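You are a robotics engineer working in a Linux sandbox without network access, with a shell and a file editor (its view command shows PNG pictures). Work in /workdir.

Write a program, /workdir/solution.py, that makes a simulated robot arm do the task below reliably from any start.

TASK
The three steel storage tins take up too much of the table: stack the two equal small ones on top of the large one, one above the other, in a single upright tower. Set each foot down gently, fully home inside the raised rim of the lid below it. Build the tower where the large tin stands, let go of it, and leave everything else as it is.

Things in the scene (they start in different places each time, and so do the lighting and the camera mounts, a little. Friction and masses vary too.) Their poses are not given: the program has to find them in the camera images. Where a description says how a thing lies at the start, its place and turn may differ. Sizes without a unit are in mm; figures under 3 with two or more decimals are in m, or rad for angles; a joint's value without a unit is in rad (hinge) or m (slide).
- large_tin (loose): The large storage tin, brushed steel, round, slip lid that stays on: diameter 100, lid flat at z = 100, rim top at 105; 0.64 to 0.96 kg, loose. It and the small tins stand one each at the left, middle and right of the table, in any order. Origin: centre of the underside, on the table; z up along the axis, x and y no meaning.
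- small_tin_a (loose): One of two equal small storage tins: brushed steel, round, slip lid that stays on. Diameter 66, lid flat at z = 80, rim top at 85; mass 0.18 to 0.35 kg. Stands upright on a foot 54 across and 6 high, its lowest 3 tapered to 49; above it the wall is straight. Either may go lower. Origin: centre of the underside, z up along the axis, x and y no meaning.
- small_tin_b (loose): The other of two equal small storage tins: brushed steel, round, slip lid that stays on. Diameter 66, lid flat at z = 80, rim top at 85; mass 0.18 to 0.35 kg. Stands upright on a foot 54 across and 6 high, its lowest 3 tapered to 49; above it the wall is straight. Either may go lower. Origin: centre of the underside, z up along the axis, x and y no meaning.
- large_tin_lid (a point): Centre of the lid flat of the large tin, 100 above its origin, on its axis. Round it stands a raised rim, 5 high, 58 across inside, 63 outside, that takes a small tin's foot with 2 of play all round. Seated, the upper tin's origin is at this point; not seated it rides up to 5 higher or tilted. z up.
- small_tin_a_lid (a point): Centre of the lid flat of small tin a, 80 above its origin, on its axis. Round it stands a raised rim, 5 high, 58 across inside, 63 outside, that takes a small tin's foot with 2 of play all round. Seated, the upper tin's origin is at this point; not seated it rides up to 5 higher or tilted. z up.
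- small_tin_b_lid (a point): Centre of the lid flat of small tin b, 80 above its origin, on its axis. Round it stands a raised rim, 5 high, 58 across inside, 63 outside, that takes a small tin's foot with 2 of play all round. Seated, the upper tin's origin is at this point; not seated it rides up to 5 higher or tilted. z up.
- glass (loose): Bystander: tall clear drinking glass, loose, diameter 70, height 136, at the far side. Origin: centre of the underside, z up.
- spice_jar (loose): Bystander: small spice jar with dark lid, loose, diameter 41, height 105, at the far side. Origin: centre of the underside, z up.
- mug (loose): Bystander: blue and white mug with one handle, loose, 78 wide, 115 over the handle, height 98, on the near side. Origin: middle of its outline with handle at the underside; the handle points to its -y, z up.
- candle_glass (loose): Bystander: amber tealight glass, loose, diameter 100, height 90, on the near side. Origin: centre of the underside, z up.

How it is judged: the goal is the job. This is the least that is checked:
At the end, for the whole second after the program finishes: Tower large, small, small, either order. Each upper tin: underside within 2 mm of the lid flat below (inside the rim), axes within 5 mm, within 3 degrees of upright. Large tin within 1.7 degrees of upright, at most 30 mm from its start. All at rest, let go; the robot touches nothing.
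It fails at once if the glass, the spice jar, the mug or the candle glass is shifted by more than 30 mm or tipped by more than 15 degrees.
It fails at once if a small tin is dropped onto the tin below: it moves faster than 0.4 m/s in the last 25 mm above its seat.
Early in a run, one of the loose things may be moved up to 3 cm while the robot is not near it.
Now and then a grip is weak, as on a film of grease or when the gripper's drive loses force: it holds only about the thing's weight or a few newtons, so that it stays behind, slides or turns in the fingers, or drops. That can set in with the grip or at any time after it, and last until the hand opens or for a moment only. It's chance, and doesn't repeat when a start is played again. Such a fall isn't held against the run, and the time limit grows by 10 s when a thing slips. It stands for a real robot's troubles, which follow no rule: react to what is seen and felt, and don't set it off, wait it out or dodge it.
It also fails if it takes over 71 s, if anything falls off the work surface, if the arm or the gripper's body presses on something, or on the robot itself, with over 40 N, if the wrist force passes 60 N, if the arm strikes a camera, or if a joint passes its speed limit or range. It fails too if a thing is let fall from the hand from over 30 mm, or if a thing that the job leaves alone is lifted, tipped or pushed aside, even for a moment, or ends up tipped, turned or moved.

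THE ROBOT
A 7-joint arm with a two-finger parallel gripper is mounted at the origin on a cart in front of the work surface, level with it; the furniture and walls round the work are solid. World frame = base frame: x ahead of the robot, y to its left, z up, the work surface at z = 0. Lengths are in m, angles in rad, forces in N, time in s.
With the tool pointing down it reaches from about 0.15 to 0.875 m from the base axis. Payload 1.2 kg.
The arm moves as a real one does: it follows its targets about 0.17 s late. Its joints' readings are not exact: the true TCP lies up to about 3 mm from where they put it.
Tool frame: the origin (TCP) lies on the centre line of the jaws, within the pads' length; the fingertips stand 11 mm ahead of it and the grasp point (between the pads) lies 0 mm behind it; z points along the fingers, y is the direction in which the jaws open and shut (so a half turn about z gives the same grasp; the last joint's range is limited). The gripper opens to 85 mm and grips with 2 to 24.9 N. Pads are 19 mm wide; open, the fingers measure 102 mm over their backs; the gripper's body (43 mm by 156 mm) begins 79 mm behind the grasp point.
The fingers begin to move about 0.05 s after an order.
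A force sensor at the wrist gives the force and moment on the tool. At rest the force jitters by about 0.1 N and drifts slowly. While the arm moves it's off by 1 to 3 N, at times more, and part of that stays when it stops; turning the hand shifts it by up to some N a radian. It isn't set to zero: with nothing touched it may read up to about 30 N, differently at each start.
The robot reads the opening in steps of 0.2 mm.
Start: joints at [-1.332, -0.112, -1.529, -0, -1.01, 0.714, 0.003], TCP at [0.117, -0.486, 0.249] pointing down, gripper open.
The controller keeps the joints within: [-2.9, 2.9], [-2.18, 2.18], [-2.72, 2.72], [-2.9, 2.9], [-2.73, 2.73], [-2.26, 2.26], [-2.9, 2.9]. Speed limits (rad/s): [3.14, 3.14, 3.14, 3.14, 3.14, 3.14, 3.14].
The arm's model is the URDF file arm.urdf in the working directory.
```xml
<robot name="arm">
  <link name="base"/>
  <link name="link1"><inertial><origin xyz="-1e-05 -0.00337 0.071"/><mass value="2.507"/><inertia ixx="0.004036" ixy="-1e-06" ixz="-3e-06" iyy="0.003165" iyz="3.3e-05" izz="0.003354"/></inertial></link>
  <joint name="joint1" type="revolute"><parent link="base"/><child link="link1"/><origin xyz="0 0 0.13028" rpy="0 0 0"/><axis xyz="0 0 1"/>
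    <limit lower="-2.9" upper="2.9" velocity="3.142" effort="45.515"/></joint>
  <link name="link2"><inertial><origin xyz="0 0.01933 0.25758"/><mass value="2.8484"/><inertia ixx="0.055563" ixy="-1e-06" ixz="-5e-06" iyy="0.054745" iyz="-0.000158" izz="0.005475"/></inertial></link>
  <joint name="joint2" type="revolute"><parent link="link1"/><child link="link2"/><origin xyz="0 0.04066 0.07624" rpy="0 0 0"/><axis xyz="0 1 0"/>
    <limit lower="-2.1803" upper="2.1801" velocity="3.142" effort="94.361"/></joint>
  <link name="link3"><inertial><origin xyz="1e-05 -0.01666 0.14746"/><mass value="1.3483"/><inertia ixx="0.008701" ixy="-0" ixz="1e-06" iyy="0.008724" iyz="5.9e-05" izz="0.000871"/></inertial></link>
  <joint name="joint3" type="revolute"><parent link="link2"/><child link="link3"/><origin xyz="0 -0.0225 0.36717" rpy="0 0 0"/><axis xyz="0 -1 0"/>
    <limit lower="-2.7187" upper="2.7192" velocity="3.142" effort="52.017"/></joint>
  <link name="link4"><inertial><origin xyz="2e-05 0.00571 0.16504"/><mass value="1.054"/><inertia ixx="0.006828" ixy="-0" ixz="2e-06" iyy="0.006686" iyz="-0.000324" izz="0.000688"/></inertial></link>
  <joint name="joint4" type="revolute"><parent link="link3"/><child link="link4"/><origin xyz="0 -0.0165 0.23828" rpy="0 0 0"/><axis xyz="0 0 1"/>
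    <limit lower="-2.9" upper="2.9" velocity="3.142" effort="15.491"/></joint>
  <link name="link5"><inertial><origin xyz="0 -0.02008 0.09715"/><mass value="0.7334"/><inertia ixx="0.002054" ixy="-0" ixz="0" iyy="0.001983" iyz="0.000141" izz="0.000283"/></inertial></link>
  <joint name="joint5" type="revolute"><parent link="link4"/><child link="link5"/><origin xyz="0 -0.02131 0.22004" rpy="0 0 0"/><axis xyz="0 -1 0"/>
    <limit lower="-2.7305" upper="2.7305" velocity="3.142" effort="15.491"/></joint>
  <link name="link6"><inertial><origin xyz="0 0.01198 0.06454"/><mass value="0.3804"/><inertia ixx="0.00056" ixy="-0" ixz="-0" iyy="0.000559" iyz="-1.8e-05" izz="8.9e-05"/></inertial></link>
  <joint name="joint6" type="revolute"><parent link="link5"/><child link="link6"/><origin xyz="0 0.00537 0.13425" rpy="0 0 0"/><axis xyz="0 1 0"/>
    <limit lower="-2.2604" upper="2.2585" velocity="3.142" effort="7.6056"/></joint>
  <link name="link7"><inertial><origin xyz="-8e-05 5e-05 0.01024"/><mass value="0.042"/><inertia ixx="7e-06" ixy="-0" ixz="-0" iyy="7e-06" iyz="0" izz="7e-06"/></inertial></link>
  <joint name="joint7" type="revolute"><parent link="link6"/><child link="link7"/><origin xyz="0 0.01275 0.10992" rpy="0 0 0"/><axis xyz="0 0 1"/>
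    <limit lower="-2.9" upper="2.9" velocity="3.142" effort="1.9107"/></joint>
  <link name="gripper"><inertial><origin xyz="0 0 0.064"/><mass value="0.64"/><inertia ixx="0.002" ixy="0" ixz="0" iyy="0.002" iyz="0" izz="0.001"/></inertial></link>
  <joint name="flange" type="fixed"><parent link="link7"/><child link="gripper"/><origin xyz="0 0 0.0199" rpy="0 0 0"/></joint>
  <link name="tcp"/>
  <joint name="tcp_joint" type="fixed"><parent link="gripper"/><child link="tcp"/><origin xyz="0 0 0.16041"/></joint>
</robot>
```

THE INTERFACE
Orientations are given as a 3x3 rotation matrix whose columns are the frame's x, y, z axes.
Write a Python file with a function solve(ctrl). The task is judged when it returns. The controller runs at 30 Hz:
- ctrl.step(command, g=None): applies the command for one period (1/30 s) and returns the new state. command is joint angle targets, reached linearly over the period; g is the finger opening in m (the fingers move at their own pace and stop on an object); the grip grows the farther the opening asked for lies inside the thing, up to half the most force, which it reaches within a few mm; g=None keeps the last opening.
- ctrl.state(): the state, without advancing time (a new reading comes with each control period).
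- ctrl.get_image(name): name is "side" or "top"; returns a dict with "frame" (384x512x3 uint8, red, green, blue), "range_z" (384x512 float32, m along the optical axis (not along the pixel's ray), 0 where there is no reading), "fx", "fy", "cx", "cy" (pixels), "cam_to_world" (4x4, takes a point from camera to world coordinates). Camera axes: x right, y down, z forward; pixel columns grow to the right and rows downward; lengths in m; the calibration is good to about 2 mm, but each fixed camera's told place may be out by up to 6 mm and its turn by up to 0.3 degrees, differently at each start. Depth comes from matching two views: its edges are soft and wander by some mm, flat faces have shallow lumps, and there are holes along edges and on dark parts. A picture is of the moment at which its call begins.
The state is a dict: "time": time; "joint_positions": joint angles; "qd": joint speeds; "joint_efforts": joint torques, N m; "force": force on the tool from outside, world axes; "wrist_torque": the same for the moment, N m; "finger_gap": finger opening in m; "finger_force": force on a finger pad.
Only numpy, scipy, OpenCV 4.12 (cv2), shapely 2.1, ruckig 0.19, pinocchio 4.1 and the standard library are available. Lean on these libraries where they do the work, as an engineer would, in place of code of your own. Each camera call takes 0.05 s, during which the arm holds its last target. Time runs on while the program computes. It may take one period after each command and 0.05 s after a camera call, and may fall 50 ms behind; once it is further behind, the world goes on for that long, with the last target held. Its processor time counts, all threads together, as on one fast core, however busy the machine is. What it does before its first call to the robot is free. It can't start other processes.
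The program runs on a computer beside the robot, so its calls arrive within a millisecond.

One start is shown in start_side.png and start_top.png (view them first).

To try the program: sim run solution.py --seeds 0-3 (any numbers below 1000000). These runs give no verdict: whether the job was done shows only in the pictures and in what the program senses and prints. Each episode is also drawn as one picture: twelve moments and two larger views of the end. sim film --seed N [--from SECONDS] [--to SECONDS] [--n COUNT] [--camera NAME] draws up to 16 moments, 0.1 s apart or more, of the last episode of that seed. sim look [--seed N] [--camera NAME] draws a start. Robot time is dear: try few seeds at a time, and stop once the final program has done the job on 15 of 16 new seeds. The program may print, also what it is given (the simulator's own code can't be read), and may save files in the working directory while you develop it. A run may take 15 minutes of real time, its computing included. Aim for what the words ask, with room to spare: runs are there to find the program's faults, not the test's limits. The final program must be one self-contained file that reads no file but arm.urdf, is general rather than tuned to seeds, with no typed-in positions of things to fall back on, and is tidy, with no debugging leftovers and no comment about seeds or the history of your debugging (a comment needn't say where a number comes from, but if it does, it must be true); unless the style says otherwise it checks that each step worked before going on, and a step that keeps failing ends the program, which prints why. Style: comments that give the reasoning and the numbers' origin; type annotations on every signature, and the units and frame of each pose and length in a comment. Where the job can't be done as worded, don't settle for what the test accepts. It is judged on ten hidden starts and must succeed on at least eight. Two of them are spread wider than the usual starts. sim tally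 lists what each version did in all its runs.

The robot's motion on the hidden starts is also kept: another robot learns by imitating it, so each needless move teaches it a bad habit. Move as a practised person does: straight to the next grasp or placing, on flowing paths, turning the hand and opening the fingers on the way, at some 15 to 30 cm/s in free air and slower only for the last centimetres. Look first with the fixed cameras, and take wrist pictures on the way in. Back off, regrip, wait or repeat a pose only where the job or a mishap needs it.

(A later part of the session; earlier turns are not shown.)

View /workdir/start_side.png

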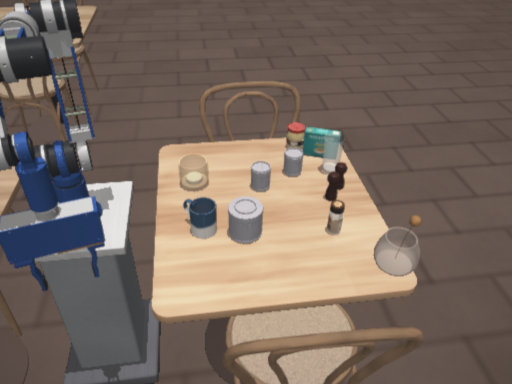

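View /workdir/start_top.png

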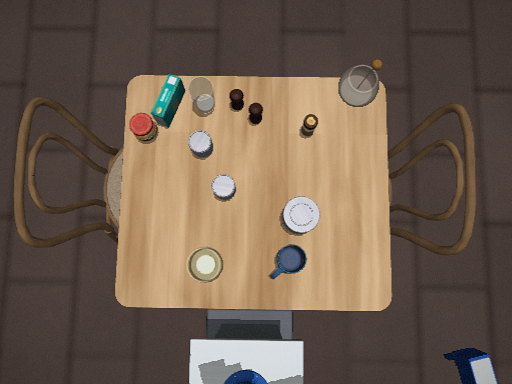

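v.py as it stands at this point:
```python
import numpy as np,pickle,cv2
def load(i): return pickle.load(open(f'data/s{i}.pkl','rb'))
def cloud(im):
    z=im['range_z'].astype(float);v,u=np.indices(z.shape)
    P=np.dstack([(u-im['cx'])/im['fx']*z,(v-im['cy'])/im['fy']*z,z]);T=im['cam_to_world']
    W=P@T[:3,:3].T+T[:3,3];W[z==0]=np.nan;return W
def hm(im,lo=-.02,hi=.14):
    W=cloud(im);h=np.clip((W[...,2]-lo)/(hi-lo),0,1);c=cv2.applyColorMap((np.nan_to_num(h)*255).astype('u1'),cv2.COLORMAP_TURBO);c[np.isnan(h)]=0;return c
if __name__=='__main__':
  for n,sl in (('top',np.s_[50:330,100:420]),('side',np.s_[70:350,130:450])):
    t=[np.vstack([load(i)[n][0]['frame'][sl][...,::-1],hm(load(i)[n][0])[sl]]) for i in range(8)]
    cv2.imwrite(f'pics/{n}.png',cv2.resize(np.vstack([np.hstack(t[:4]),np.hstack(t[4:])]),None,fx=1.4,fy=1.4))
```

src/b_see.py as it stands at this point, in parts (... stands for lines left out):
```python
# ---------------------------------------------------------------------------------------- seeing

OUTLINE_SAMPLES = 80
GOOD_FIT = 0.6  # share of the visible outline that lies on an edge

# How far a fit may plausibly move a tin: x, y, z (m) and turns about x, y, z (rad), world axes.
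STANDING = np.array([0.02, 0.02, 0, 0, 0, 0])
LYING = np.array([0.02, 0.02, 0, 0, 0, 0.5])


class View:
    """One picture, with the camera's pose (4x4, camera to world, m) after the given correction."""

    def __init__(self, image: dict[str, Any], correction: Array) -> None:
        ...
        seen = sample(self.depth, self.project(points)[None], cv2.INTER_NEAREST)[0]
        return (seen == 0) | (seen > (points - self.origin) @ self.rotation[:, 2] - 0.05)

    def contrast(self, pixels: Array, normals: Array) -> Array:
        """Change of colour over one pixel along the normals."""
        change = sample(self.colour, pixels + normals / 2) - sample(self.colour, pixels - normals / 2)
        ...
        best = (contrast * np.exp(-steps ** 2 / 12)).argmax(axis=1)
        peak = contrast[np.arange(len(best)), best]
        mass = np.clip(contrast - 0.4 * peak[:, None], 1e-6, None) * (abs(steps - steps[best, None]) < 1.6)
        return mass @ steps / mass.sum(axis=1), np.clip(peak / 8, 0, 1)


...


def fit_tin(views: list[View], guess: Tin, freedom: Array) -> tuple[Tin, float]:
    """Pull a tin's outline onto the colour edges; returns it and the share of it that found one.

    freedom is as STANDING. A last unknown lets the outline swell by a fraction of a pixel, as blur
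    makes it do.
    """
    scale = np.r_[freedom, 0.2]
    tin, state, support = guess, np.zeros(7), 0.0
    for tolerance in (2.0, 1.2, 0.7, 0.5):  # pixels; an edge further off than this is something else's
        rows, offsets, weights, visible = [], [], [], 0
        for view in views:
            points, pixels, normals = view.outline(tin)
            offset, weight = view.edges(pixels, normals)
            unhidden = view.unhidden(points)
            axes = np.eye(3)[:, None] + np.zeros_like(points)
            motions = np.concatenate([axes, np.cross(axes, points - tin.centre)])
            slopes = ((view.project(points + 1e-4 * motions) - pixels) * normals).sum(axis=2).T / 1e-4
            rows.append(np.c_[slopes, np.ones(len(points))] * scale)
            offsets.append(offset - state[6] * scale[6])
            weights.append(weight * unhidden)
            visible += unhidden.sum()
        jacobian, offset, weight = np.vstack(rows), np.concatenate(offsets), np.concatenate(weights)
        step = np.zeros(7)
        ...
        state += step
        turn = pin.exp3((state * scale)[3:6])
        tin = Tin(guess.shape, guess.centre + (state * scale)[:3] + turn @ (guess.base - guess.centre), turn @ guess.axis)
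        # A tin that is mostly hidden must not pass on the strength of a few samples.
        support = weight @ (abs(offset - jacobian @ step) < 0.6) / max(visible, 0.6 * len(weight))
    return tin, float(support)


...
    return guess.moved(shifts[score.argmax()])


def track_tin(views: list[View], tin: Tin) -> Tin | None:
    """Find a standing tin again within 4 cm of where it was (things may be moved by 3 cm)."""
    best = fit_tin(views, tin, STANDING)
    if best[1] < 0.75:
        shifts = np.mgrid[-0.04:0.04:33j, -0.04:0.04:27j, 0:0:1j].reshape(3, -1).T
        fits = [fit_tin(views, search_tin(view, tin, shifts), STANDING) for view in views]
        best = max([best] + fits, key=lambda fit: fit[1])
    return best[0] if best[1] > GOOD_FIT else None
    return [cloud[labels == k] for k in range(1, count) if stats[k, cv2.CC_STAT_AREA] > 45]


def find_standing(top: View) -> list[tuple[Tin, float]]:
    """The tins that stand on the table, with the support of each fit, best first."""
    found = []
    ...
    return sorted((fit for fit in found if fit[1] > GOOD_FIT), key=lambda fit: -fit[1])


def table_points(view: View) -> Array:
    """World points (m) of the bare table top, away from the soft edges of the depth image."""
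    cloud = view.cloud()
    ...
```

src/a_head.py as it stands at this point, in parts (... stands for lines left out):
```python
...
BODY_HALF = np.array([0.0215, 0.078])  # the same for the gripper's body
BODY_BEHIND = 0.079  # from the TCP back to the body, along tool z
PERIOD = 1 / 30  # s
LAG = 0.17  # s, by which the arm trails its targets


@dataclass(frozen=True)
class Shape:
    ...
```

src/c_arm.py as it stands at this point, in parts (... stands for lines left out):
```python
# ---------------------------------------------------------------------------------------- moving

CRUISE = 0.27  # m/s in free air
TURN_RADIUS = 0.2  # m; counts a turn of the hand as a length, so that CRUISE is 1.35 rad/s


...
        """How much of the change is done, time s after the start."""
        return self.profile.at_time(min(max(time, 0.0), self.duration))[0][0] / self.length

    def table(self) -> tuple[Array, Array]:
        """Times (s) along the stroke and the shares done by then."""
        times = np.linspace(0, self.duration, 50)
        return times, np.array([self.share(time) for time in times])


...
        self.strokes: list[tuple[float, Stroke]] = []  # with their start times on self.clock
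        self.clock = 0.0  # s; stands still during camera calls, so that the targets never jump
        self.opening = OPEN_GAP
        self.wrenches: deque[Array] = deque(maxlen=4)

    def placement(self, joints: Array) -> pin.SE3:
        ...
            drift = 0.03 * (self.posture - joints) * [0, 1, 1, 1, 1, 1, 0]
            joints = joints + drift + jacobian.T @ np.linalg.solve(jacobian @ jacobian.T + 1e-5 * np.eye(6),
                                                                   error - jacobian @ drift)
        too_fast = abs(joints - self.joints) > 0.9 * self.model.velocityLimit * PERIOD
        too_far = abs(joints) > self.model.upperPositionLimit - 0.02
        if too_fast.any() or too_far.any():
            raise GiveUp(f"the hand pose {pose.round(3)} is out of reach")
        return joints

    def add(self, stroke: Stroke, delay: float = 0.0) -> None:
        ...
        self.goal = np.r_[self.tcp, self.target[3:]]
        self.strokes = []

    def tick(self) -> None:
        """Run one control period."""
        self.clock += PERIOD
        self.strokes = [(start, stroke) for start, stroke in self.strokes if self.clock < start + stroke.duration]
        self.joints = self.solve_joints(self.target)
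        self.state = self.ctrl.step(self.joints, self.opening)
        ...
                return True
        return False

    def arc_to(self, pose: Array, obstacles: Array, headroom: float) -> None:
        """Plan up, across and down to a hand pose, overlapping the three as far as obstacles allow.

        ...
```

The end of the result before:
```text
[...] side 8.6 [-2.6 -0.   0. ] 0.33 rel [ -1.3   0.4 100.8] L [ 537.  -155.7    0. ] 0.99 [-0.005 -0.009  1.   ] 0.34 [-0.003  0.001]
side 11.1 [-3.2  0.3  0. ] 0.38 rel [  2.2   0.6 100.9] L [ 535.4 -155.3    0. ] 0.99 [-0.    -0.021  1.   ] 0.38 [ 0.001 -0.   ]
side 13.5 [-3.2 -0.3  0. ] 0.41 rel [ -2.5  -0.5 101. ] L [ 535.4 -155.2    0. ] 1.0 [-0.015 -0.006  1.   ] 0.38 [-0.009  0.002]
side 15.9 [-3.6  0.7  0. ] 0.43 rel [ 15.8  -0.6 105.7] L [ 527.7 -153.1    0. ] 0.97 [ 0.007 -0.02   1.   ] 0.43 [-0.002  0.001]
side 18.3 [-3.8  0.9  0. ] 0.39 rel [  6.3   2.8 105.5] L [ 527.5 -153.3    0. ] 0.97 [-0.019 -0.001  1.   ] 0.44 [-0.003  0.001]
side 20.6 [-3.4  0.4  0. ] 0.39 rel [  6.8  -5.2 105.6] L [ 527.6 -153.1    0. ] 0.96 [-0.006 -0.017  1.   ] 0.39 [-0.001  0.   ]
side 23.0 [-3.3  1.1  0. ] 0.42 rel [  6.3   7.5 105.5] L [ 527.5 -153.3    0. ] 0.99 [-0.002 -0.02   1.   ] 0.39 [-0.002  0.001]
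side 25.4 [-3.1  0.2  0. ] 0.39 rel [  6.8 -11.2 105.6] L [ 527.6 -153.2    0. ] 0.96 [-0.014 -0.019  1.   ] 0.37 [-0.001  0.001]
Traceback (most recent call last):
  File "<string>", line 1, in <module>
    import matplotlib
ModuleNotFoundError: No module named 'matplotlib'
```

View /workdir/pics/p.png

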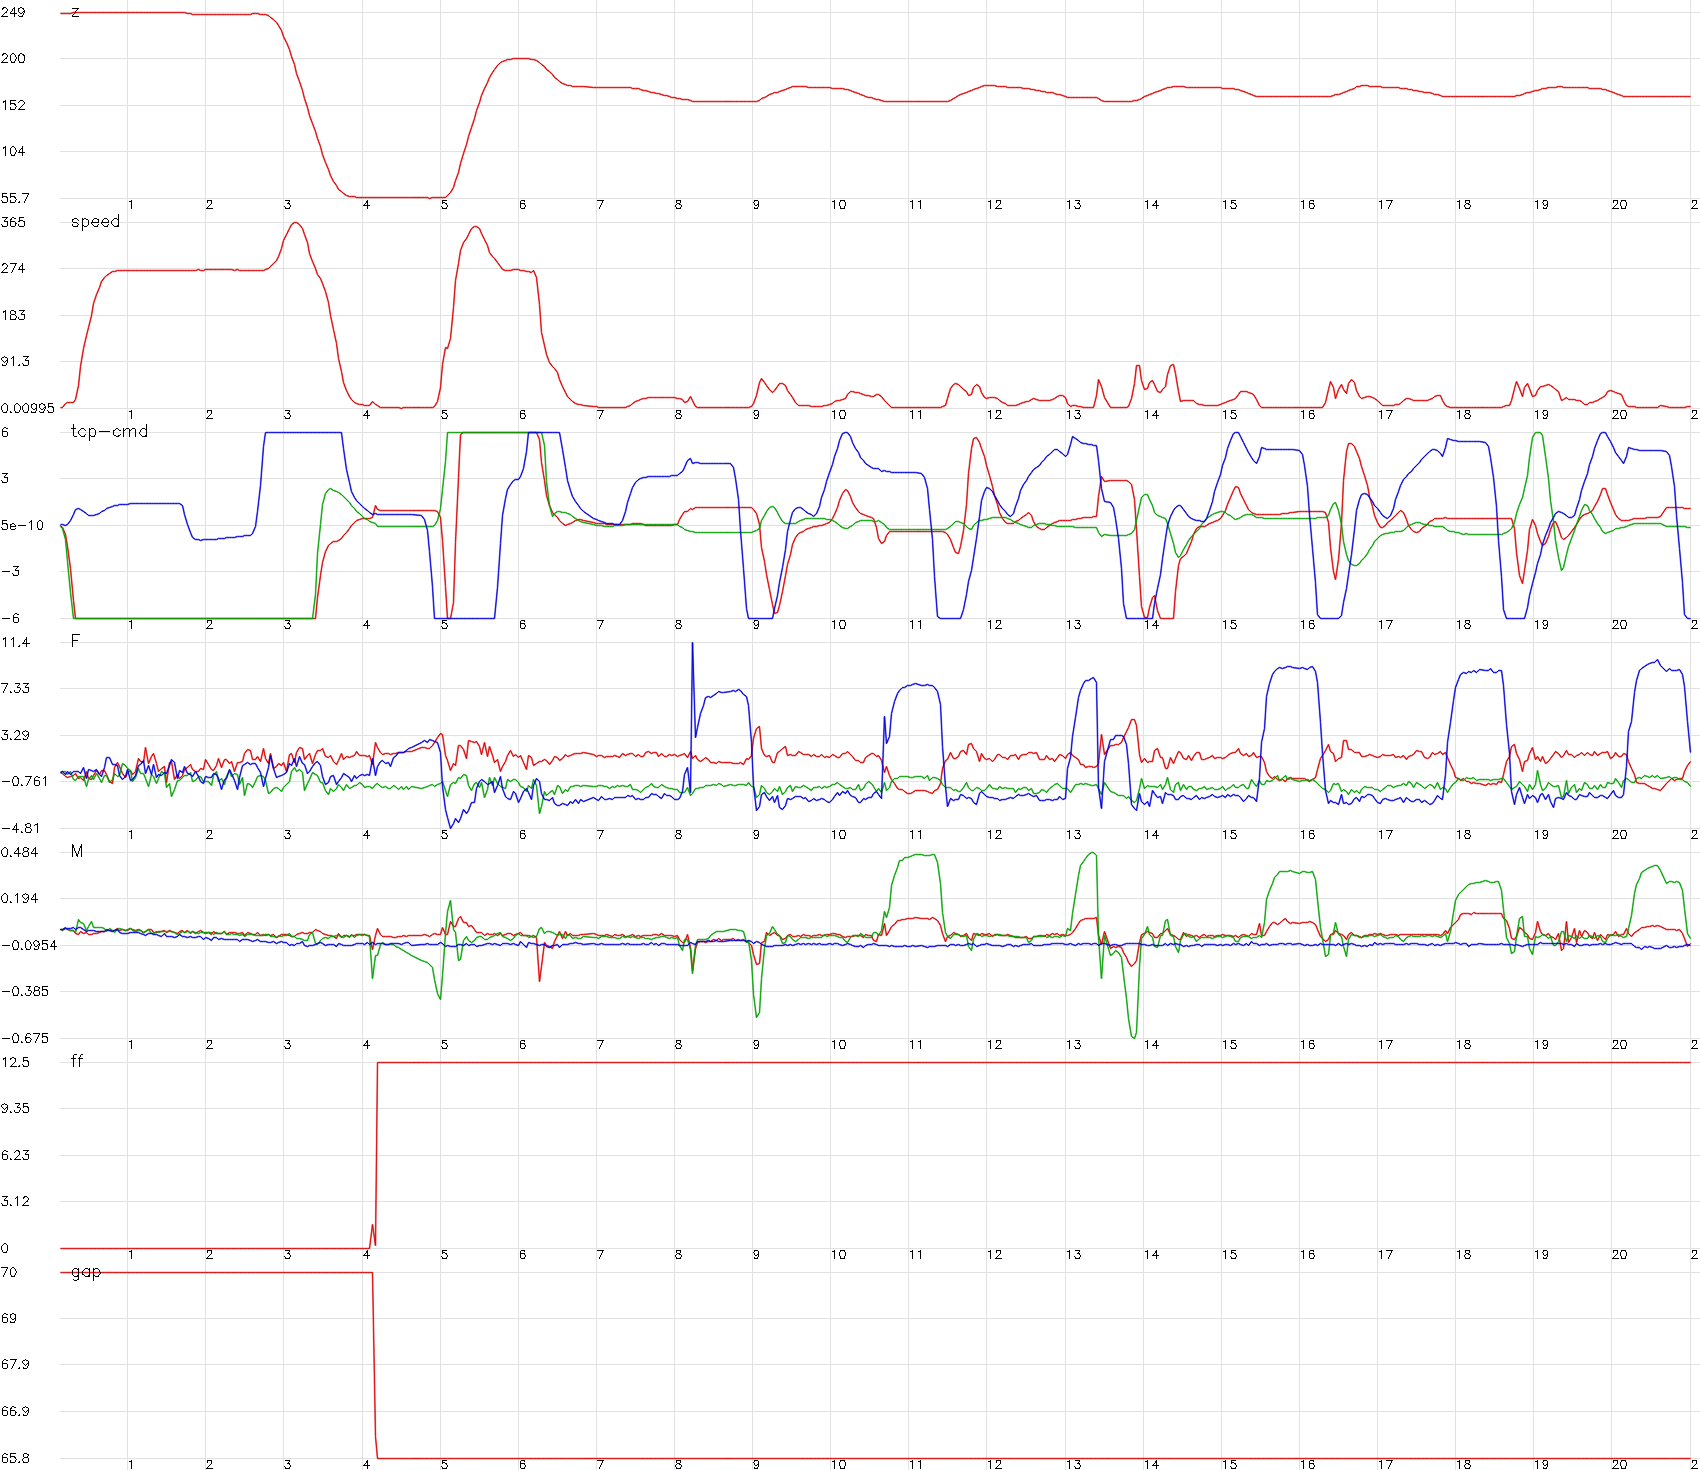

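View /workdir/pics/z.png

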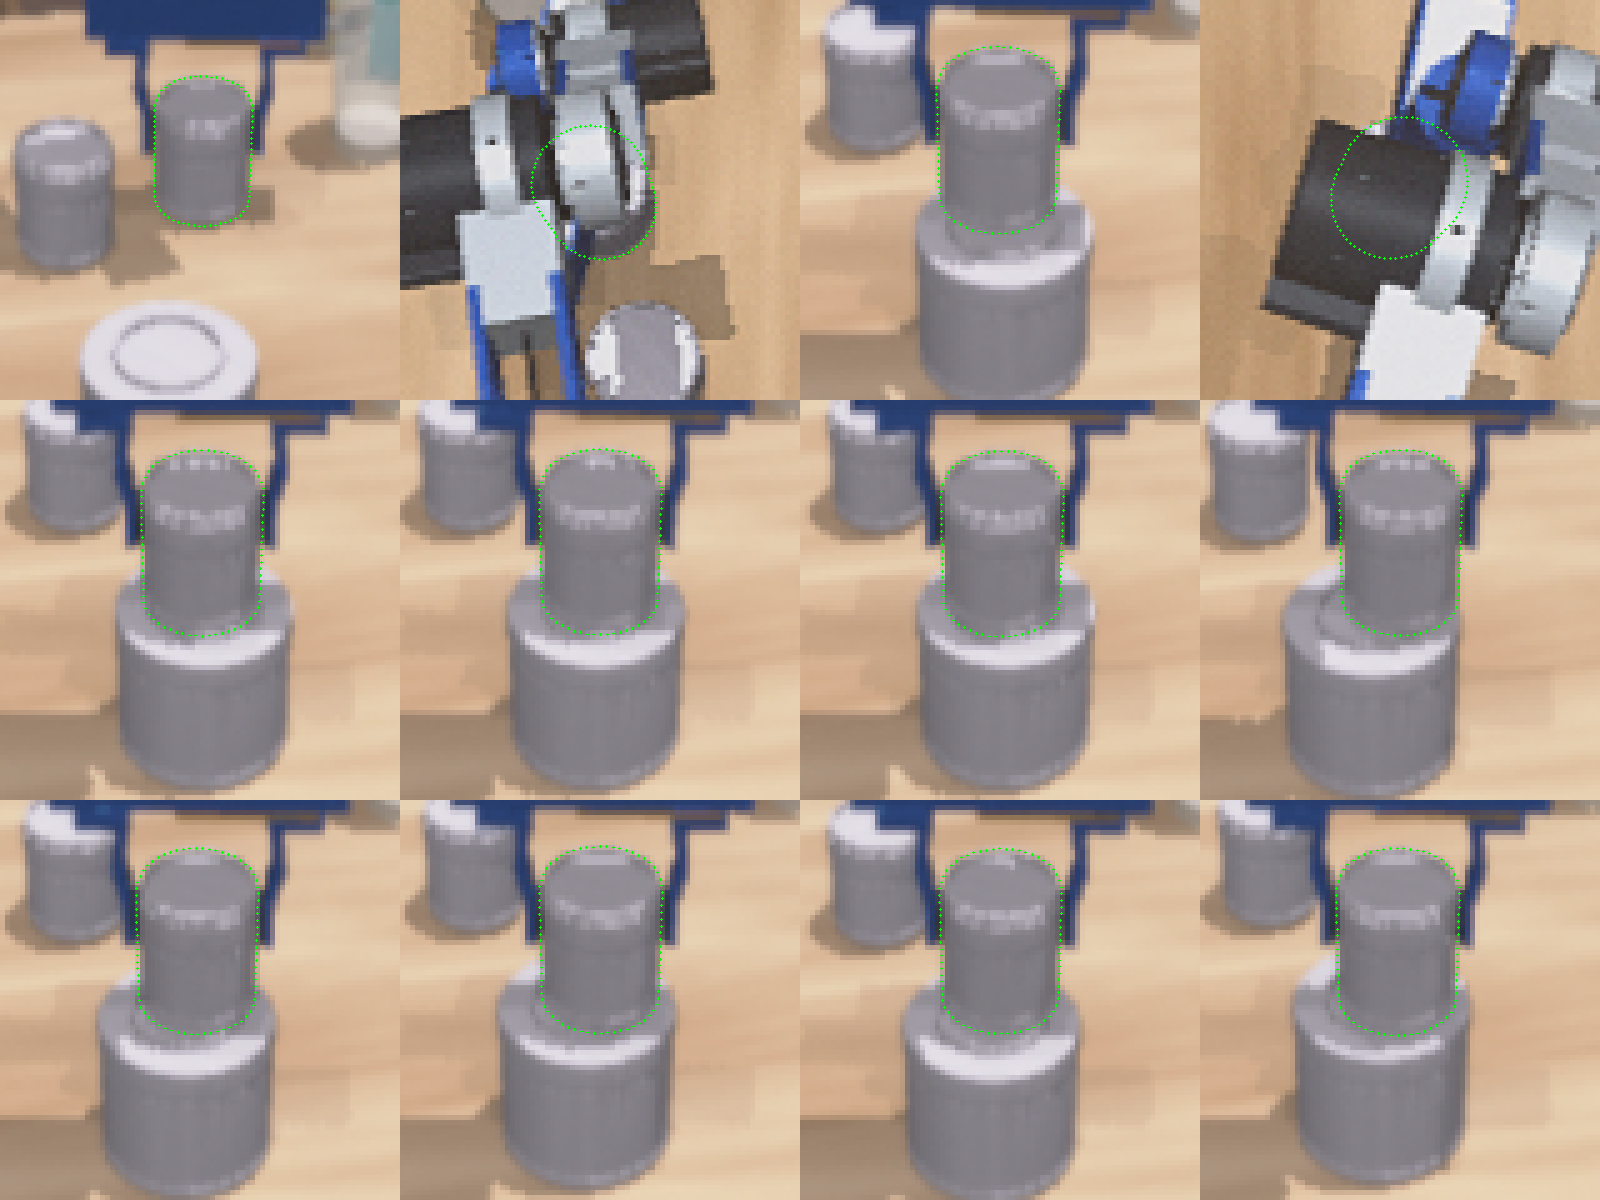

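```bash
cd /workdir; python3 - <<'E'
import re
def sub(f,a,b):
    s=open(f).read();assert s.count(a)==1,(a,s.count(a));open(f,'w').write(s.replace(a,b))
B='src/b_see.py';C='src/c_arm.py'
sub(B,'''GOOD_FIT = 0.6  # share of the visible outline that lies on an edge
''','''GOOD_FIT = 0.55  # least support of a fit; tins in plain view reach 0.9 and more
''')
sub(B,'''LYING = np.array([0.02, 0.02, 0, 0, 0, 0.5])
''','''LYING = np.array([0.02, 0.02, 0, 0, 0, 0.5])
PERCHED = np.array([0.02, 0.02, 0.005, 0.1, 0.1, 0])
HELD = np.array([0.0015, 0.0015, 0.0007, 0, 0, 0])  # change of the arm's error between pick and place
SLIPPED = np.array([0.0015, 0.0015, 0.02, 0.1, 0.1, 0])
''')
sub(B,'''    def contrast(self''','''    def contradicts(self, tin: Tin) -> bool:
        """Whether the depth image sees right through the place where the tin should be."""
        inner = (self.outline(tin)[0] + tin.centre) / 2
        seen = sample(self.depth, self.project(inner)[None], cv2.INTER_NEAREST)[0]
        return bool(np.mean(seen > (inner - self.origin) @ self.rotation[:, 2] + 0.01) > 0.3)

    def contrast(self''')
sub(B,"np.clip(peak / 8, 0, 1)","np.clip((peak - 1) / 6, 0, 1)")
sub(B,'''returns it and the share of it that found one.

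    freedom is as STANDING. A last unknown lets the outline swell by a fraction of a pixel, as blur
    makes it do.''','''returns the tin and the fit's support.

    The support is the share of the edges near the outline that lie on it. freedom is as STANDING.
    A last unknown lets the outline swell by a fraction of a pixel, as blur makes it do.''')
sub(B,"tin, state, support = guess, np.zeros(7), 0.0","tin, state = guess, np.zeros(7)")
sub(B,"rows, offsets, weights, visible = [], [], [], 0","rows, offsets, weights = [], [], []")
sub(B,"            unhidden = view.unhidden(points)\n","")
sub(B,"weight * unhidden)\n            visible += unhidden.sum()","weight * view.unhidden(points))")
sub(B,'''        # A tin that is mostly hidden must not pass on the strength of a few samples.
        support = weight @ (abs(offset - jacobian @ step) < 0.6) / max(visible, 0.6 * len(weight))
    return tin, float(support)''','''    if any(view.contradicts(tin) for view in views):
        return tin, 0.0
    # A tin that is mostly hidden must not pass on the strength of a few samples.
    return tin, float(weight @ (abs(offset - jacobian @ step) < 0.6) / max(weight.sum(), 0.4 * len(weight)))''')
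sub(B,"if best[1] < 0.75:","if best[1] < 0.85:")
sub(B,'''        shifts = np.mgrid[-0.04:0.04:33j, -0.04:0.04:27j, 0:0:1j].reshape(3, -1).T
        fits = [fit_tin(views, search_tin(view, tin, shifts), STANDING) for view in views]''','''        fits = [fit_tin(views, search_tin(view, tin, level_shifts(0.04)), freedom) for view in views]''')
sub(B,'''def track_tin(views: list[View], tin: Tin) -> Tin | None:
    """Find a standing tin again within 4 cm of where it was (things may be moved by 3 cm)."""
    best = fit_tin(views, tin, STANDING)''','''def level_shifts(reach: float) -> Array:
    """Level shifts (m, world) of up to reach each way, about a pixel apart."""
    return np.mgrid[-reach:reach:0.0025, -reach:reach:0.0025, 0:1].reshape(3, -1).T


def track_tin(views: list[View], tin: Tin, freedom: Array = STANDING) -> Tin | None:
    """Find a tin again within 4 cm of where it was (things may be moved by 3 cm)."""
    best = fit_tin(views, tin, freedom)''')
s=open(B).read();a=s.index('def find_standing');b=s.index('def table_points')
s=s[:a]+'''def find_tins(views: list[View], toppled: bool = False) -> list[Tin]:
    """The tins on the table, best fit first; the first view is the top one.

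    With toppled, a small tin may also lie on its side or stand on its lid. The narrow foot in the
    outline tells which end is which.
    """
    found = []
    for blob in grey_blobs(views[0]):
        height = np.percentile(blob[:, 2], 70)
        place = blob[blob[:, 2] > height - 0.012].mean(axis=0) * [1, 1, 0]
        shape = min((SMALL, LARGE), key=lambda s: abs(s.lid - height))
        guesses = [(Tin(shape, place, UP), STANDING)]
        if toppled and shape is SMALL:
            length = SMALL.lid + RIM_HEIGHT
            axes = [np.array([np.cos(a), np.sin(a), 0]) for a in np.arange(12) * np.pi / 6]
            guesses += [(Tin(SMALL, place + SMALL.radius * UP - axis * length / 2, axis), LYING) for axis in axes]
            guesses.append((Tin(SMALL, place + length * UP, -UP), STANDING))
        fits = [fit_tin(views, search_tin(views[0], tin, level_shifts(0.0125)), freedom) for tin, freedom in guesses]
        found.append(max(fits, key=lambda fit: fit[1]))
    tins: list[Tin] = []
    for tin, support in sorted(found, key=lambda fit: -fit[1]):
        if support > GOOD_FIT and all(apart(tin.centre, other.centre) > 0.05 for other in tins):
            tins.append(tin)
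    return tins


def find_clutter(views: list[View], tins: list[Tin]) -> Array:
    """World points (m), about 1 cm apart, of all but the tins that rises above the table's level."""
    points = np.vstack([view.cloud().reshape(-1, 3) for view in views])
    points = points[(points[:, 2] > 0.025) & (points[:, 2] < PARK_HEIGHT - 0.04) & (apart(points, np.zeros(3)) < 1.1)]
    for tin in tins:  # 2 cm more than the radius takes in the depth image's soft edges
        points = points[apart(points, tin.centre) > tin.shape.radius + 0.02 + 0.02 * np.sin(tin.tilt)]
    crowd = cKDTree(points).query_ball_point(points, 0.015, return_length=True)
    points = points[crowd > 3]  # lone points are mismatches along edges
    return points[np.unique(np.round(points / 0.01) @ [1, 1e3, 1e6], return_index=True)[1]]


'''+s[b:];open(B,'w').write(s)
sub('src/a_head.py','''LAG = 0.17  # s, by which the arm trails its targets
''','''LAG = 0.17  # s, by which the arm trails its targets
PARK_HEIGHT = 0.25  # m, TCP above the table while the whole scene is looked at, as at the start
''')
open('src/a_head.py','a').write('''def apart(a: Array, b: Array) -> Array:
    """Level distance (m) between world points."""
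    return np.linalg.norm(a[..., :2] - b[..., :2], axis=-1)


''')
sub(C,'''CRUISE = 0.27  # m/s in free air
TURN_RADIUS = 0.2  # m; counts a turn of the hand as a length, so that CRUISE is 1.35 rad/s''','''CRUISE = 0.25  # m/s across the table
CLIMB = 0.17  # m/s up and down; on top of CRUISE it makes 0.3 m/s
CREEP = 0.025  # m/s when about to touch
TURN_RADIUS = 0.2  # m; counts a turn of the hand as a length, so that CRUISE is 1.25 rad/s''')
sub(C,'''        too_fast = abs(joints - self.joints) > 0.9 * self.model.velocityLimit * PERIOD
        too_far = abs(joints) > self.model.upperPositionLimit - 0.02
        if too_fast.any() or too_far.any():
            raise GiveUp(f"the hand pose {pose.round(3)} is out of reach")
        return joints''','''        if np.linalg.norm(error) > 0.01 or (abs(joints) > self.model.upperPositionLimit - 0.02).any():
            raise GiveUp(f"the hand pose {pose.round(3)} is out of reach")
        haste = (abs(joints - self.joints) / (0.7 * self.model.velocityLimit * PERIOD)).max()
        return self.joints + (joints - self.joints) / max(haste, 1.0)''')
sub(C,'''    def tick(self) -> None:
        """Run one control period."""
        self.clock += PERIOD
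''','''    def brake(self) -> None:
        """Come smoothly to rest along the path, and drop what is left of it."""
        for pace in np.linspace(1, 0, 8)[1:]:
            self.tick(pace)
        self.goal, self.strokes = self.target, []

    def postpone(self, delay: float) -> None:
        """Put off the strokes that have not begun by delay s."""
        self.strokes = [(start + delay * (start >= self.clock), stroke) for start, stroke in self.strokes]

    def tick(self, pace: float = 1.0) -> None:
        """Run one control period, playing the strokes at the given share of their speed."""
        self.clock += pace * PERIOD
''')
sub(C,"deque(maxlen=4)","deque([np.r_[self.state[\"force\"], self.state[\"wrist_torque\"]]], maxlen=4)")
s=open(C).read();a=s.index('    def arc_to')
s=s[:a]+'''    def arc_to(self, pose: Array, obstacles: Array, headroom: float) -> float:
        """Plan up, across and down to a hand pose; returns the clock time (s) at which down begins.

        The three overlap as far as they can while, between the upright ends of the path, the TCP
        stays headroom (m) above all obstacle points (m, world) within 9 cm: the open fingers' half
        width, the 3 cm that a thing may have been moved, and a margin.
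        """
        start = self.goal
        level = Stroke((pose - start) * [1, 1, 0, 1, 1])
        if level.length < 0.007:  # within the 9.5 mm that the open jaws have round a tin
            self.add(level)
            self.add(Stroke(pose - self.goal, CLIMB))
            return self.clock
        shares = np.linspace(0.002 / level.length, 1 - 0.002 / level.length, 40)
        near = cKDTree(obstacles[:, :2]).query_ball_point(start[:2] + shares[:, None] * level.change[:2], 0.09)
        floor = np.array([obstacles[k, 2].max(initial=0.0) for k in near]) + headroom
        # The way across slopes between ends that are 2 cm higher than need be, which leaves room to
        # round the corners. Its lower end is raised until it clears everything in between.
        ends = np.maximum([start[2], pose[2]], floor[[0, -1]] + 0.02)
        while (np.interp(shares, [0, 1], ends) < floor + 0.008).any():
            ends = np.maximum(ends, ends.min() + 0.004)
        slack = np.interp(shares, [0, 1], ends) - floor
        up = Stroke(shift((ends[0] - start[2]) * UP), CLIMB)
        across = Stroke(level.change + shift((ends[1] - ends[0]) * UP))
        down = Stroke(shift((pose[2] - ends[1]) * UP), CLIMB)
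        passing = across.times_at(shares)
        set_off = (up.times_at(1 - slack / up.length) - passing).max(initial=0.0)
        descent = max(set_off + (passing - down.times_at(slack / down.length)).max(), up.duration - 0.15, 0.0)
        self.add(up)
        self.add(across, set_off)
        self.add(down, descent)
        return self.clock + descent


def hand_clearance(pose: Array, obstacles: Array) -> float:
    """Least distance (m) from obstacle points (m, world) to the open hand at a hand pose."""
    local = (obstacles - pose[:3]) @ hand_rotation(*pose[3:])
    outside = [np.c_[abs(local[:, :2]) - half, local[:, 2] - front].clip(min=0)
               for half, front in ((FINGERS_HALF, FINGERTIP), (BODY_HALF, -BODY_BEHIND))]
    return float(np.linalg.norm(outside, axis=2).min(initial=1.0))


'''
s=s.replace('''    def table(self) -> tuple[Array, Array]:
        """Times (s) along the stroke and the shares done by then."""
        times = np.linspace(0, self.duration, 50)
        return times, np.array([self.share(time) for time in times])''','''    def times_at(self, shares: Array) -> Array:
        """The times (s after the start) by which these shares of the change are done."""
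        times = np.linspace(0, self.duration, 80)
        return np.interp(shares, [self.share(time) for time in times], times)''')
open(C,'w').write(s)
E
cat > src/d_job.py <<'E'
# --------------------------------------------------------------------------------------- the job

GRASP_HEIGHT = 0.052  # m up the tin's axis: above its middle, so that it hangs upright in a weak grip
SQUEEZE_GAP = 0.056  # m; 10 mm inside the tin, which gives the full 12.45 N
FIRM_GRIP = 8.0  # N on a pad; less than this is a weak grip
HOVER = 0.02  # m from foot to seat where the slow descent begins
TOUCH = 2.5  # N; well above the force reading's wander at creeping speed
BUMP = 10.0  # N; well above its error at full speed plus a tin's weight
SENSOR_BEHIND = 0.1604  # m from the TCP back to the flange (URDF), taken as the moment's reference
MOST_MISHAPS = 6


def grasp_poses(tin: Tin) -> list[Array]:
    """The hand poses that take a small tin across its diameter."""
    if abs(tin.axis[2]) > 0.7:
        point = tin.base + GRASP_HEIGHT * tin.axis if tin.axis[2] > 0 else tin.centre
        pitches = [0.0] if tin.axis[2] > 0 else [-np.pi / 4, np.pi / 4]
        return [np.r_[point, yaw, pitch] for yaw in np.radians(np.arange(-90, 270, 6)) for pitch in pitches]
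    # The hand leans over the lid end of a lying tin, so that a quarter turn stands it up.
    heading = np.arctan2(tin.axis[1], tin.axis[0])
    return [np.r_[tin.centre, heading + np.pi / 2 + k * np.pi, (-1) ** k * lean]
            for k in range(-2, 3) for lean in np.radians([45, 35, 25])]


class Stacker:
    """Knows where things are, and builds the tower."""

    def __init__(self, ctrl: Any) -> None:
        self.ctrl = ctrl
        self.arm = Arm(ctrl)
        self.home = self.arm.goal.copy()  # hand pose from which the arm hides none of the table
        self.corrections = {"top": np.zeros(6), "side": np.zeros(6)}
        self.bias = np.zeros(3)  # m, world: a place as the arm has it, less as the cameras have it
        top, side = views = [self.look("top"), self.look("side")]
        calibrate(views, [])
        sightings = [[tin, seen] for tin in find_tins([top]) if (seen := track_tin([side], tin))]
        self.corrections = dict(zip(self.corrections, calibrate(views, sightings)))
        self.table = table_points(top)  # m, world
        self.tower: list[Tin] = []  # from the bottom up
        self.loose: list[Tin] = []  # the small tins still to be stacked, without the one being handled
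        self.clutter = np.empty((0, 3))  # m, world
        self.left_at: list[Array] = []  # m, world: where on the table the tin being handled may stand
        self.surveyed = self.survey(views, toppled=False)

    def look(self, camera: str) -> View:
        """Take a picture."""
        return View(self.ctrl.get_image(camera), self.corrections[camera])

    def obstacles(self, *more: Tin) -> Array:
        """World points (m) of the clutter, the tower, the waiting tins and any more tins."""
        return np.vstack([self.clutter] + [tin.circles(24) for tin in (*self.tower, *self.loose, *more)])

    def survey(self, views: list[View], toppled: bool) -> bool:
        """Take in the whole scene afresh; returns whether all three tins were found."""
        tins = find_tins(views, toppled)
        loose = [tin for tin in tins if tin.shape is SMALL]
        tower = [tin for tin in tins if tin.shape is LARGE][:1]
        if not tower:  # a tin on top of the large one hides most of its lid
            tower = [seen for tin in self.tower[:1] if (seen := track_tin(views, tin))]
        while tower and len(tower) + len(loose) < 3:
            seat = tower[-1].seat
            upper = track_tin(views, Tin(SMALL, seat, UP), PERCHED)
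            if upper is None:
                break
            if upper.base[2] - seat[2] < 0.003 and apart(upper.centre, seat) < 0.0035 and upper.tilt < 0.05:
                tower.append(Tin(SMALL, np.r_[upper.centre[:2], seat[2]], UP))
            else:
                loose.append(upper)
                break
        if not tower or len(tower) + len(loose) < 3:
            return False
        self.tower, self.loose = tower, loose[:3 - len(tower)]
        self.clutter = find_clutter(views, self.tower + self.loose)
        return True

    def next_tin(self) -> Tin:
        """The loose tin to take first: the choice that makes the whole way shortest."""
        tower, hand = self.tower[0].base, self.arm.goal

        def cost(tin: Tin) -> tuple[bool, float]:
            # One that is badly perched, or that the growing tower would hide or hem in, cannot wait.
            distance = apart(tin.base, tower)
            return distance > 0.2, apart(tin.base, hand) - distance if distance > 0.2 else distance

        return min(self.loose, key=cost)

    def choose_grasp(self, tin: Tin) -> Array:
        """The hand pose for taking a tin, in the cameras' reckoning."""
        obstacles = self.obstacles()
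        obstacles = obstacles[apart(obstacles, tin.centre) < 0.25]
        # The last joint is at zero when the jaws close at right angles to the arm; it turns 2.9 each way.
        neutral = np.array([np.arctan2(p[1], p[0]) + np.pi / 2 for p in (tin.base, self.tower[0].base)])
        poses = [pose for pose in grasp_poses(tin) if abs(pose[3] - neutral).max() + abs(pose[4]) < 2.65]

        def merit(pose: Array) -> float:
            # Room comes first, up to 4 cm. Jaws that close along x leave the side camera a clear
            # view of the tin, and a small turn of the hand beats a large one.
            return (min(hand_clearance(pose, obstacles), 0.04) - 0.012 * np.sin(pose[3]) ** 2
                    - 0.003 * abs(pose[3] - self.arm.goal[3]))

        best = max(poses, key=merit)
        if hand_clearance(best, obstacles) < 0.004:
            raise GiveUp("there is no room for the hand round a small tin")
        return best

    def travel(self, until: float = np.inf, holding: bool = False, extra: float = 0.0) -> None:
        """Play the strokes, at most up to a clock time (s), minding the wrist and, if holding, the grip."""
        arm, weak_periods = self.arm, 0
        resting = arm.wrench[:3]

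        def check() -> bool:
            nonlocal weak_periods
            if np.linalg.norm(arm.state["force"] - resting) > BUMP:
                arm.halt()
                raise Mishap("the hand bumped into something")
            weak_periods = weak_periods + 1 if holding and arm.state["finger_force"] < FIRM_GRIP else 0
            if holding and (not self.holds_tin() or weak_periods > 5):
                arm.brake()
                raise Mishap("the grip went weak" if self.holds_tin() else "the tin slipped out of the fingers")
            return arm.clock + PERIOD > until

        if arm.clock + PERIOD <= until:
            arm.run(check, extra)

    def holds_tin(self) -> bool:
        """Whether something keeps the fingers from closing as far as they were told to."""
        return self.arm.opening == SQUEEZE_GAP and self.arm.state["finger_gap"] > SQUEEZE_GAP + 0.003

    def refresh(self, side: View) -> None:
        """Follow the large tin, while bare, and the waiting tins, in case one has been moved."""
        if len(self.tower) == 1:
            self.tower = [track_tin([side], self.tower[0]) or self.tower[0]]
        self.loose = [(tin.tilt == 0 and track_tin([side], tin)) or tin for tin in self.loose]

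    def pick(self, tin: Tin) -> Tin:
        """Go and grip a tin; returns it as held, its base counted from the TCP (m, world axes)."""
        arm = self.arm
        pose = self.choose_grasp(tin) + shift(self.bias)
        self.left_at = [tin.base] if tin.tilt == 0 else []
        self.travel(until=arm.arc_to(pose, self.obstacles(tin), FINGERTIP + 0.02))

        # A last look on the way in, since the tin may have been moved or may have rolled.
        side = self.look("side")
        freedom = STANDING if abs(tin.axis[2]) > 0.7 else LYING
        seen = track_tin([side], tin, freedom)
        if seen is None and side.contradicts(tin):
            arm.brake()
            raise Mishap("the tin is no longer where it was")
        if seen and apart(seen.centre, tin.centre) > 0.003:
            correction = Stroke(shift(seen.centre - tin.centre))
            arm.postpone(max(correction.duration - 0.3, 0.0))
            arm.add(correction)
            tin = seen
        self.travel()

        arm.opening = SQUEEZE_GAP  # the hand makes up its lag before the fingers reach the tin
        arm.run(lambda: arm.state["finger_force"] > FIRM_GRIP and arm.state["finger_gap"] < 0.068, extra=0.7)
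        arm.tick()
        if abs(arm.state["finger_gap"] - 2 * SMALL.radius) > 0.002 or arm.state["finger_force"] < FIRM_GRIP:
            reason = f"poor grip: {arm.state['finger_force']:.1f} N at {arm.state['finger_gap'] * 1000:.1f} mm"
            self.open_hand()
            raise Mishap(reason)

        # Closing has pushed the tin to the middle of the jaws, which shows where the hand really is.
        side = self.look("side")
        seen, support = fit_tin([side], search_tin(side, tin, level_shifts(0.0075)), STANDING)
        if support > GOOD_FIT:
            tin = seen
            if tin.tilt == 0:
                self.bias = (arm.tcp - tin.base) * [1, 1, 0]
        self.refresh(side)
        return tin.moved(-arm.tcp)

    def check_held(self, side: View, held: Tin) -> Tin:
        """Measure the held tin (base from the TCP, m, world axes) anew; it may have slid or turned."""
        tcp = self.arm.tcp
        expected = held.moved(tcp)
        slides = np.arange(-0.036, 0.01, 0.002)[:, None] * UP
        tin, support = fit_tin([side], expected, HELD)
        slipped, slipped_support = fit_tin([side], search_tin(side, expected, slides), SLIPPED)
        changed = abs(slipped.centre[2] - expected.centre[2]) > 0.003 or slipped.tilt > 0.08
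        if changed and slipped_support > support - 0.05:
            tin, support = slipped, slipped_support
        # Slid by 2 cm, the pads are at the top of the wall.
        if support < GOOD_FIT - 0.15 or tin.tilt > 0.08 or tcp[2] - tin.base[2] > GRASP_HEIGHT + 0.02:
            self.arm.brake()
            raise Mishap("the tin has slid or turned in the fingers")
        return held.moved(tin.centre - expected.centre)

    def touch_down(self, depth: float) -> Array | None:
        """Creep down until the tin bears, or the hand is depth (m) below its present goal.

        Returns the contact's force (N) and moment (N m) in world axes, or None if nothing was felt.
        """
        arm = self.arm
        arm.add(Stroke(shift(-depth * UP), CREEP))
        # The reading drifts with the arm's motion, so a touch is a rise over its recent past.
        history = deque([arm.wrench], maxlen=12)

        def touched() -> bool:
            history.append(arm.wrench)
            return arm.wrench[2] - history[0][2] > TOUCH

        felt = arm.run(lambda: touched() or not self.holds_tin(), extra=LAG)
        return arm.wrench - history[0] if felt and self.holds_tin() else None

    def open_hand(self) -> None:
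        """Take the load off, and open the fingers until they are clear of the tin."""
        arm = self.arm
        arm.halt()
        arm.opening = OPEN_GAP
        if not arm.run(lambda: arm.state["finger_gap"] > OPEN_GAP - 0.008, extra=1.5):
            raise GiveUp("the fingers do not open")

    def stack(self, held: Tin) -> None:
        """Carry the held tin (base from the TCP, m, world axes) to the tower, seat it and let go."""
        arm = self.arm
        hover = np.r_[self.tower[-1].seat + HOVER * UP - held.base, arm.goal[3:]]
        self.travel(until=arm.arc_to(hover, self.obstacles(), GRASP_HEIGHT + 0.025) - 0.3, holding=True)
        # A tin that has slid hangs lower, which must be known before it gets to the tower.
        slide = held.base[2] - self.check_held(self.look("side"), held).base[2]
        if slide > 0.005:
            arm.add(Stroke(shift(slide * UP), CLIMB))
        self.travel(until=arm.clock + arm.time_left(), holding=True)

        # Both tins in one picture: whatever error the camera has, it has for both.
        side = self.look("side")
        held = self.check_held(side, held)
        below = track_tin([side], self.tower[-1])
        if below is None:
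            raise Mishap("the top of the tower is not where it was")
        self.tower[-1] = below
        self.left_at = []
        home = below.seat - held.base  # the TCP with the foot fully home
        correction = (home - arm.goal[:3]) * [1, 1, 0]
        arm.add(Stroke(shift(correction)))
        if np.linalg.norm(correction) > 0.008:  # too far to be made up on the way down
            self.travel(holding=True)
        self.seat(home[2], -held.base[2])
        self.tower.append(Tin(SMALL, np.r_[(arm.tcp + held.base)[:2], below.seat[2]], UP))
        self.open_hand()

    def seat(self, home: float, hang: float) -> None:
        """Lower the foot, hang (m) below the TCP, into the rim; home is the TCP's height (m) once it is in."""
        arm = self.arm

        def is_home() -> bool:
            return arm.tcp[2] - home < RIM_HEIGHT / 2

        for _ in range(4):
            contact = self.touch_down(arm.goal[2] - home + 0.007)
            if contact is None:
                # Sliding in a weak grip, or out of it, the tin rests on the tower somehow: look.
                self.open_hand()
                raise Mishap("the tin was not felt to come home")
            if is_home():
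                return
            # On the taper it slides in under a little more load: the arm gives 1 mm to 2.3 N.
            arm.goal, arm.strokes = arm.target, []
            arm.add(Stroke(shift((arm.tcp[2] - 0.004 - arm.goal[2]) * UP), CREEP))
            free = arm.wrench - contact
            if arm.run(is_home, extra=0.2):
                arm.run(extra=LAG)
                return
            # On top of the rim it bears on the side to which it is off; the moment tells which.
            force, moment = np.split(arm.wrench - free, 2)
            towards_middle = np.cross(moment + np.cross((SENSOR_BEHIND + hang) * UP, force), UP)
            arm.add(Stroke(shift(0.008 * UP)))
            arm.add(Stroke(shift(0.004 * towards_middle / np.linalg.norm(towards_middle))), delay=0.25)
            arm.run(extra=LAG)
        raise Mishap("the foot does not go into the rim")

    def check_seated(self) -> None:
        """With the fingers open, see that the tin just placed stands in line on the one below."""
        side = self.look("side")
        below, upper = (track_tin([side], tin) for tin in self.tower[-2:])
        # The rim allows 2 mm. Riding 5 mm high looks like standing some 7 mm further from the camera.
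        if below is None or upper is None or apart(below.base, upper.base) > 0.0045:
            raise Mishap("the tin does not look seated")
        self.tower[-2:] = below, upper

    def set_down(self, hang: float, pitch: float) -> None:
        """Put the held tin on the nearest free part of the table and let go.

        At the hand's final pitch (rad) the tin reaches at most hang (m) below the TCP.
        """
        arm, obstacles = self.arm, self.obstacles()
        edge = cv2.convexHull(self.table[:, :2].astype(np.float32))
        spots = np.vstack([arm.goal[:2], self.table[::5, :2]])
        spots = spots[cKDTree(obstacles[:, :2]).query(spots)[0] > SMALL.radius + 0.035]
        for spot in spots[np.argsort(apart(spots, arm.goal))]:
            pose = np.r_[spot, SMALL.radius, arm.goal[3], pitch]
            if (cv2.pointPolygonTest(edge, spot.tolist(), True) > SMALL.radius
                    and hand_clearance(pose, obstacles) > 0.02):
                break
        else:
            raise GiveUp("there is no free place to put the tin down")
        pose[2] = hang + 0.008
        self.left_at = [np.r_[spot, 0] - self.bias]
        arm.arc_to(pose, obstacles, hang + 0.03)
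        self.travel(extra=LAG)
        self.touch_down(pose[2] - SMALL.radius + 0.005)
        self.open_hand()

    def hang_now(self) -> float:
        """How far (m) the held tin may reach below the TCP, by the side camera if it can tell."""
        side, tcp = self.look("side"), self.arm.tcp
        slides = np.arange(-0.04, 0.01, 0.002)[:, None] * UP
        tin, support = fit_tin([side], search_tin(side, Tin(SMALL, tcp - self.bias - GRASP_HEIGHT * UP, UP), slides), SLIPPED)
        return tcp[2] - tin.circles(12)[:, 2].min() if support > GOOD_FIT else SMALL.lid + FINGERTIP

    def recover(self) -> None:
        """After a mishap: empty the hand, then find out where everything is."""
        arm = self.arm
        if self.holds_tin():
            self.set_down(self.hang_now(), arm.goal[4])
        arm.opening = OPEN_GAP
        arm.run(extra=0.25)  # the fingers open, and a tin that fell comes to rest
        if self.left_at:  # usually it stands close by, and the arm need not make way
            side = self.look("side")
            for place in self.left_at:
                tin = track_tin([side], Tin(SMALL, place, UP))
                if tin and track_tin([side], self.tower[-1]):
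                    self.loose.append(tin)
                    return
        # Drawn in to 27 cm from the base, the arm is out of the top camera's way; failing that, at home.
        drawn_in = np.r_[0.27 * arm.goal[:2] / np.linalg.norm(arm.goal[:2]), PARK_HEIGHT, arm.goal[3], 0]
        # What stands on the tower, and what is between the fingers, is not known: allow for the most.
        unknown = [Tin(SMALL, tin.seat, UP) for tin in self.tower[:2]] + [Tin(SMALL, arm.tcp * [1, 1, 0], UP)]
        for pose in (drawn_in, drawn_in, self.home, self.home) if self.tower else (self.home,) * 3:
            arm.arc_to(pose, self.obstacles(*unknown), FINGERTIP + 0.025)
            self.travel(extra=0.3)
            if self.survey([self.look("top"), self.look("side")], toppled=True):
                return
        raise GiveUp("not all three tins can be found")

    def handle_next(self) -> None:
        """Stack the next tin or, if it does not stand upright on the table, work towards that."""
        tin = self.next_tin()
        self.loose.remove(tin)
        held = self.pick(tin)
        if tin.tilt == 0:
            self.stack(held)
            self.check_seated()
            return
        # A leaning hand turns a quarter through the vertical: from lid to side, or from side to foot.
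        pitch = self.arm.goal[4]
        self.set_down(GRASP_HEIGHT, pitch - np.sign(pitch) * np.pi / 2)
        self.surveyed = False

    def build(self) -> None:
        """Stack until the tower is complete, then lift the hand clear."""
        mishaps = 0
        while not self.surveyed or self.loose:
            try:
                if self.surveyed:
                    self.handle_next()
                else:
                    self.recover()
                    self.surveyed = True
            except Mishap as mishap:
                print(f"{self.arm.state['time']:.1f} s: {mishap}")
                self.surveyed = False
                mishaps += 1
                if mishaps > MOST_MISHAPS:
                    raise GiveUp(f"too many mishaps, the last: {mishap}") from mishap
        top = self.tower[-1].seat
        if apart(self.arm.goal, top) < 0.05:
            self.arm.add(Stroke(shift((top[2] + RIM_HEIGHT + FINGERTIP + 0.025 - self.arm.goal[2]) * UP), CLIMB))
            self.arm.run(extra=LAG)


def solve(ctrl: Any) -> None:
    """Build the tower, or say why that cannot be done."""
    cv2.setNumThreads(1)
    try:
        Stacker(ctrl).build()
        print("The tower stands.")
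    except GiveUp as reason:
        print(f"Giving up: {reason}.")
E
cat > src/y_trace.py <<'E'

import sys as _sys
_fit=fit_tin
def fit_tin(views,guess,freedom):
    t,s=_fit(views,guess,freedom);f=_sys._getframe(1);n=f.f_code.co_name
    if n in('pick','check_held','hang_now'): print('   fit',n,((t.centre-guess.centre)*1e3).round(1),'tilt %.3f sup %.2f'%(t.tilt,s))
    return t,s
_seat=Stacker.seat
def seat(self,home,hang):
    g=self.arm.goal.copy();_seat(self,home,hang);print('  seated t %.1f dz %.1f'%(self.arm.state['time'],(self.arm.tcp[2]-home)*1e3),'dxy',((self.arm.tcp-g[:3])[:2]*1e3).round(1),'yaw %.2f'%g[3],'bias',(self.bias*1e3).round(1))
Stacker.seat=seat
_cs=Stacker.check_seated
def cs(self):
    _cs(self);print('  offset',((self.tower[-1].base-self.tower[-2].base)[:2]*1e3).round(1))
Stacker.check_seated=cs
E
cat > mk.sh <<'E'
cat src/[abcd]_*.py > solution.py; cat solution.py src/y_trace.py src/z_log.py > dev.py
E
sh mk.sh; cat > e4.py <<'E'
from solution import *
import v,time
class F:
    def __init__(s,d): s.d=d
    def state(s): return s.d['s']
    def get_image(s,n): return s.d[n][0]
cv2.setNumThreads(1)
for i in range(8):
    f=F(v.load(i));t0=time.process_time();S=Stacker(f);t1=time.process_time();t=S.next_tin();S.loose.remove(t);p=S.choose_grasp(t);S.arm.arc_to(p,S.obstacles(t),.03);t2=time.process_time()
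    print(i,S.surveyed,round(t1-t0,3),round(t2-t1,3),len(S.clutter),p.round(2),round(hand_clearance(p,S.obstacles()),3),[(round(float(a),2),b.change[2].round(3).item()) for a,b in S.arm.strokes],t.tilt)
    t0=time.process_time();print('   ',[(x.shape.lid,x.tilt) for x in find_tins([S.look('top'),S.look('side')],True)],time.process_time()-t0)
E
OMP_NUM_THREADS=1 python3 e4.py
```

```text
0 True 0.127 0.006 2129 [ 0.6  -0.06  0.05  0.1   0.  ] 0.05 [(0.0, 0.0), (0.0, -0.112), (2.63, -0.083)] 0.0
    [(0.08, 0.0), (0.1, 0.0), (0.08, 0.0), (0.08, 1.5707963267948966)] 0.2229547260000001
1 True 0.108 0.007 2179 [0.5  0.13 0.05 0.1  0.  ] 0.049 [(0.0, 0.0), (0.0, -0.112), (2.94, -0.083)] 0.0
    [(0.08, 0.0), (0.1, 0.0), (0.08, 0.0)] 0.23144579999999992
2 True 0.095 0.006 2098 [ 0.51 -0.11  0.05  0.    0.  ] 0.04 [(0.0, 0.0), (0.0, -0.097), (2.22, -0.098)] 0.0
    [(0.08, 0.0), (0.08, 0.0), (0.1, 0.0)] 0.2439131240000001
3 True 0.097 0.006 2079 [ 0.54 -0.19  0.05  0.1   0.  ] 0.045 [(0.0, 0.0), (0.0, -0.112), (2.13, -0.083)] 0.0
    [(0.08, 0.0), (0.08, 0.0), (0.1, 0.0)] 0.23972401199999993
4 True 0.098 0.006 2119 [ 0.66 -0.15  0.05  0.94  0.  ] 0.042 [(0.0, 0.0), (0.0, -0.093), (2.57, -0.103)] 0.0
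    [(0.08, 0.0), (0.08, 0.0), (0.1, 0.0)] 0.2539276880000001
5 True 0.101 0.007 2094 [0.49 0.21 0.05 0.1  0.  ] 0.06 [(0.0, 0.0), (0.0, -0.112), (3.2, -0.083)] 0.0
    [(0.1, 0.0), (0.08, 0.0), (0.08, 0.0)] 0.2461848240000002
6 True 0.103 0.007 2088 [ 0.51  0.08  0.05 -0.52  0.  ] 0.04 [(0.0, 0.0), (0.0, -0.112), (2.81, -0.083)] 0.0
    [(0.08, 0.0), (0.08, 0.0), (0.1, 0.0)] 0.24376925299999996
7 True 0.104 0.005 2104 [0.4  0.33 0.05 0.1  0.  ] 0.138 [(0.0, 0.0), (0.0, -0.112), (3.49, -0.083)] 0.0
    [(0.08, 0.0), (0.1, 0.0), (0.08, 0.0)] 0.23980315200000035
```

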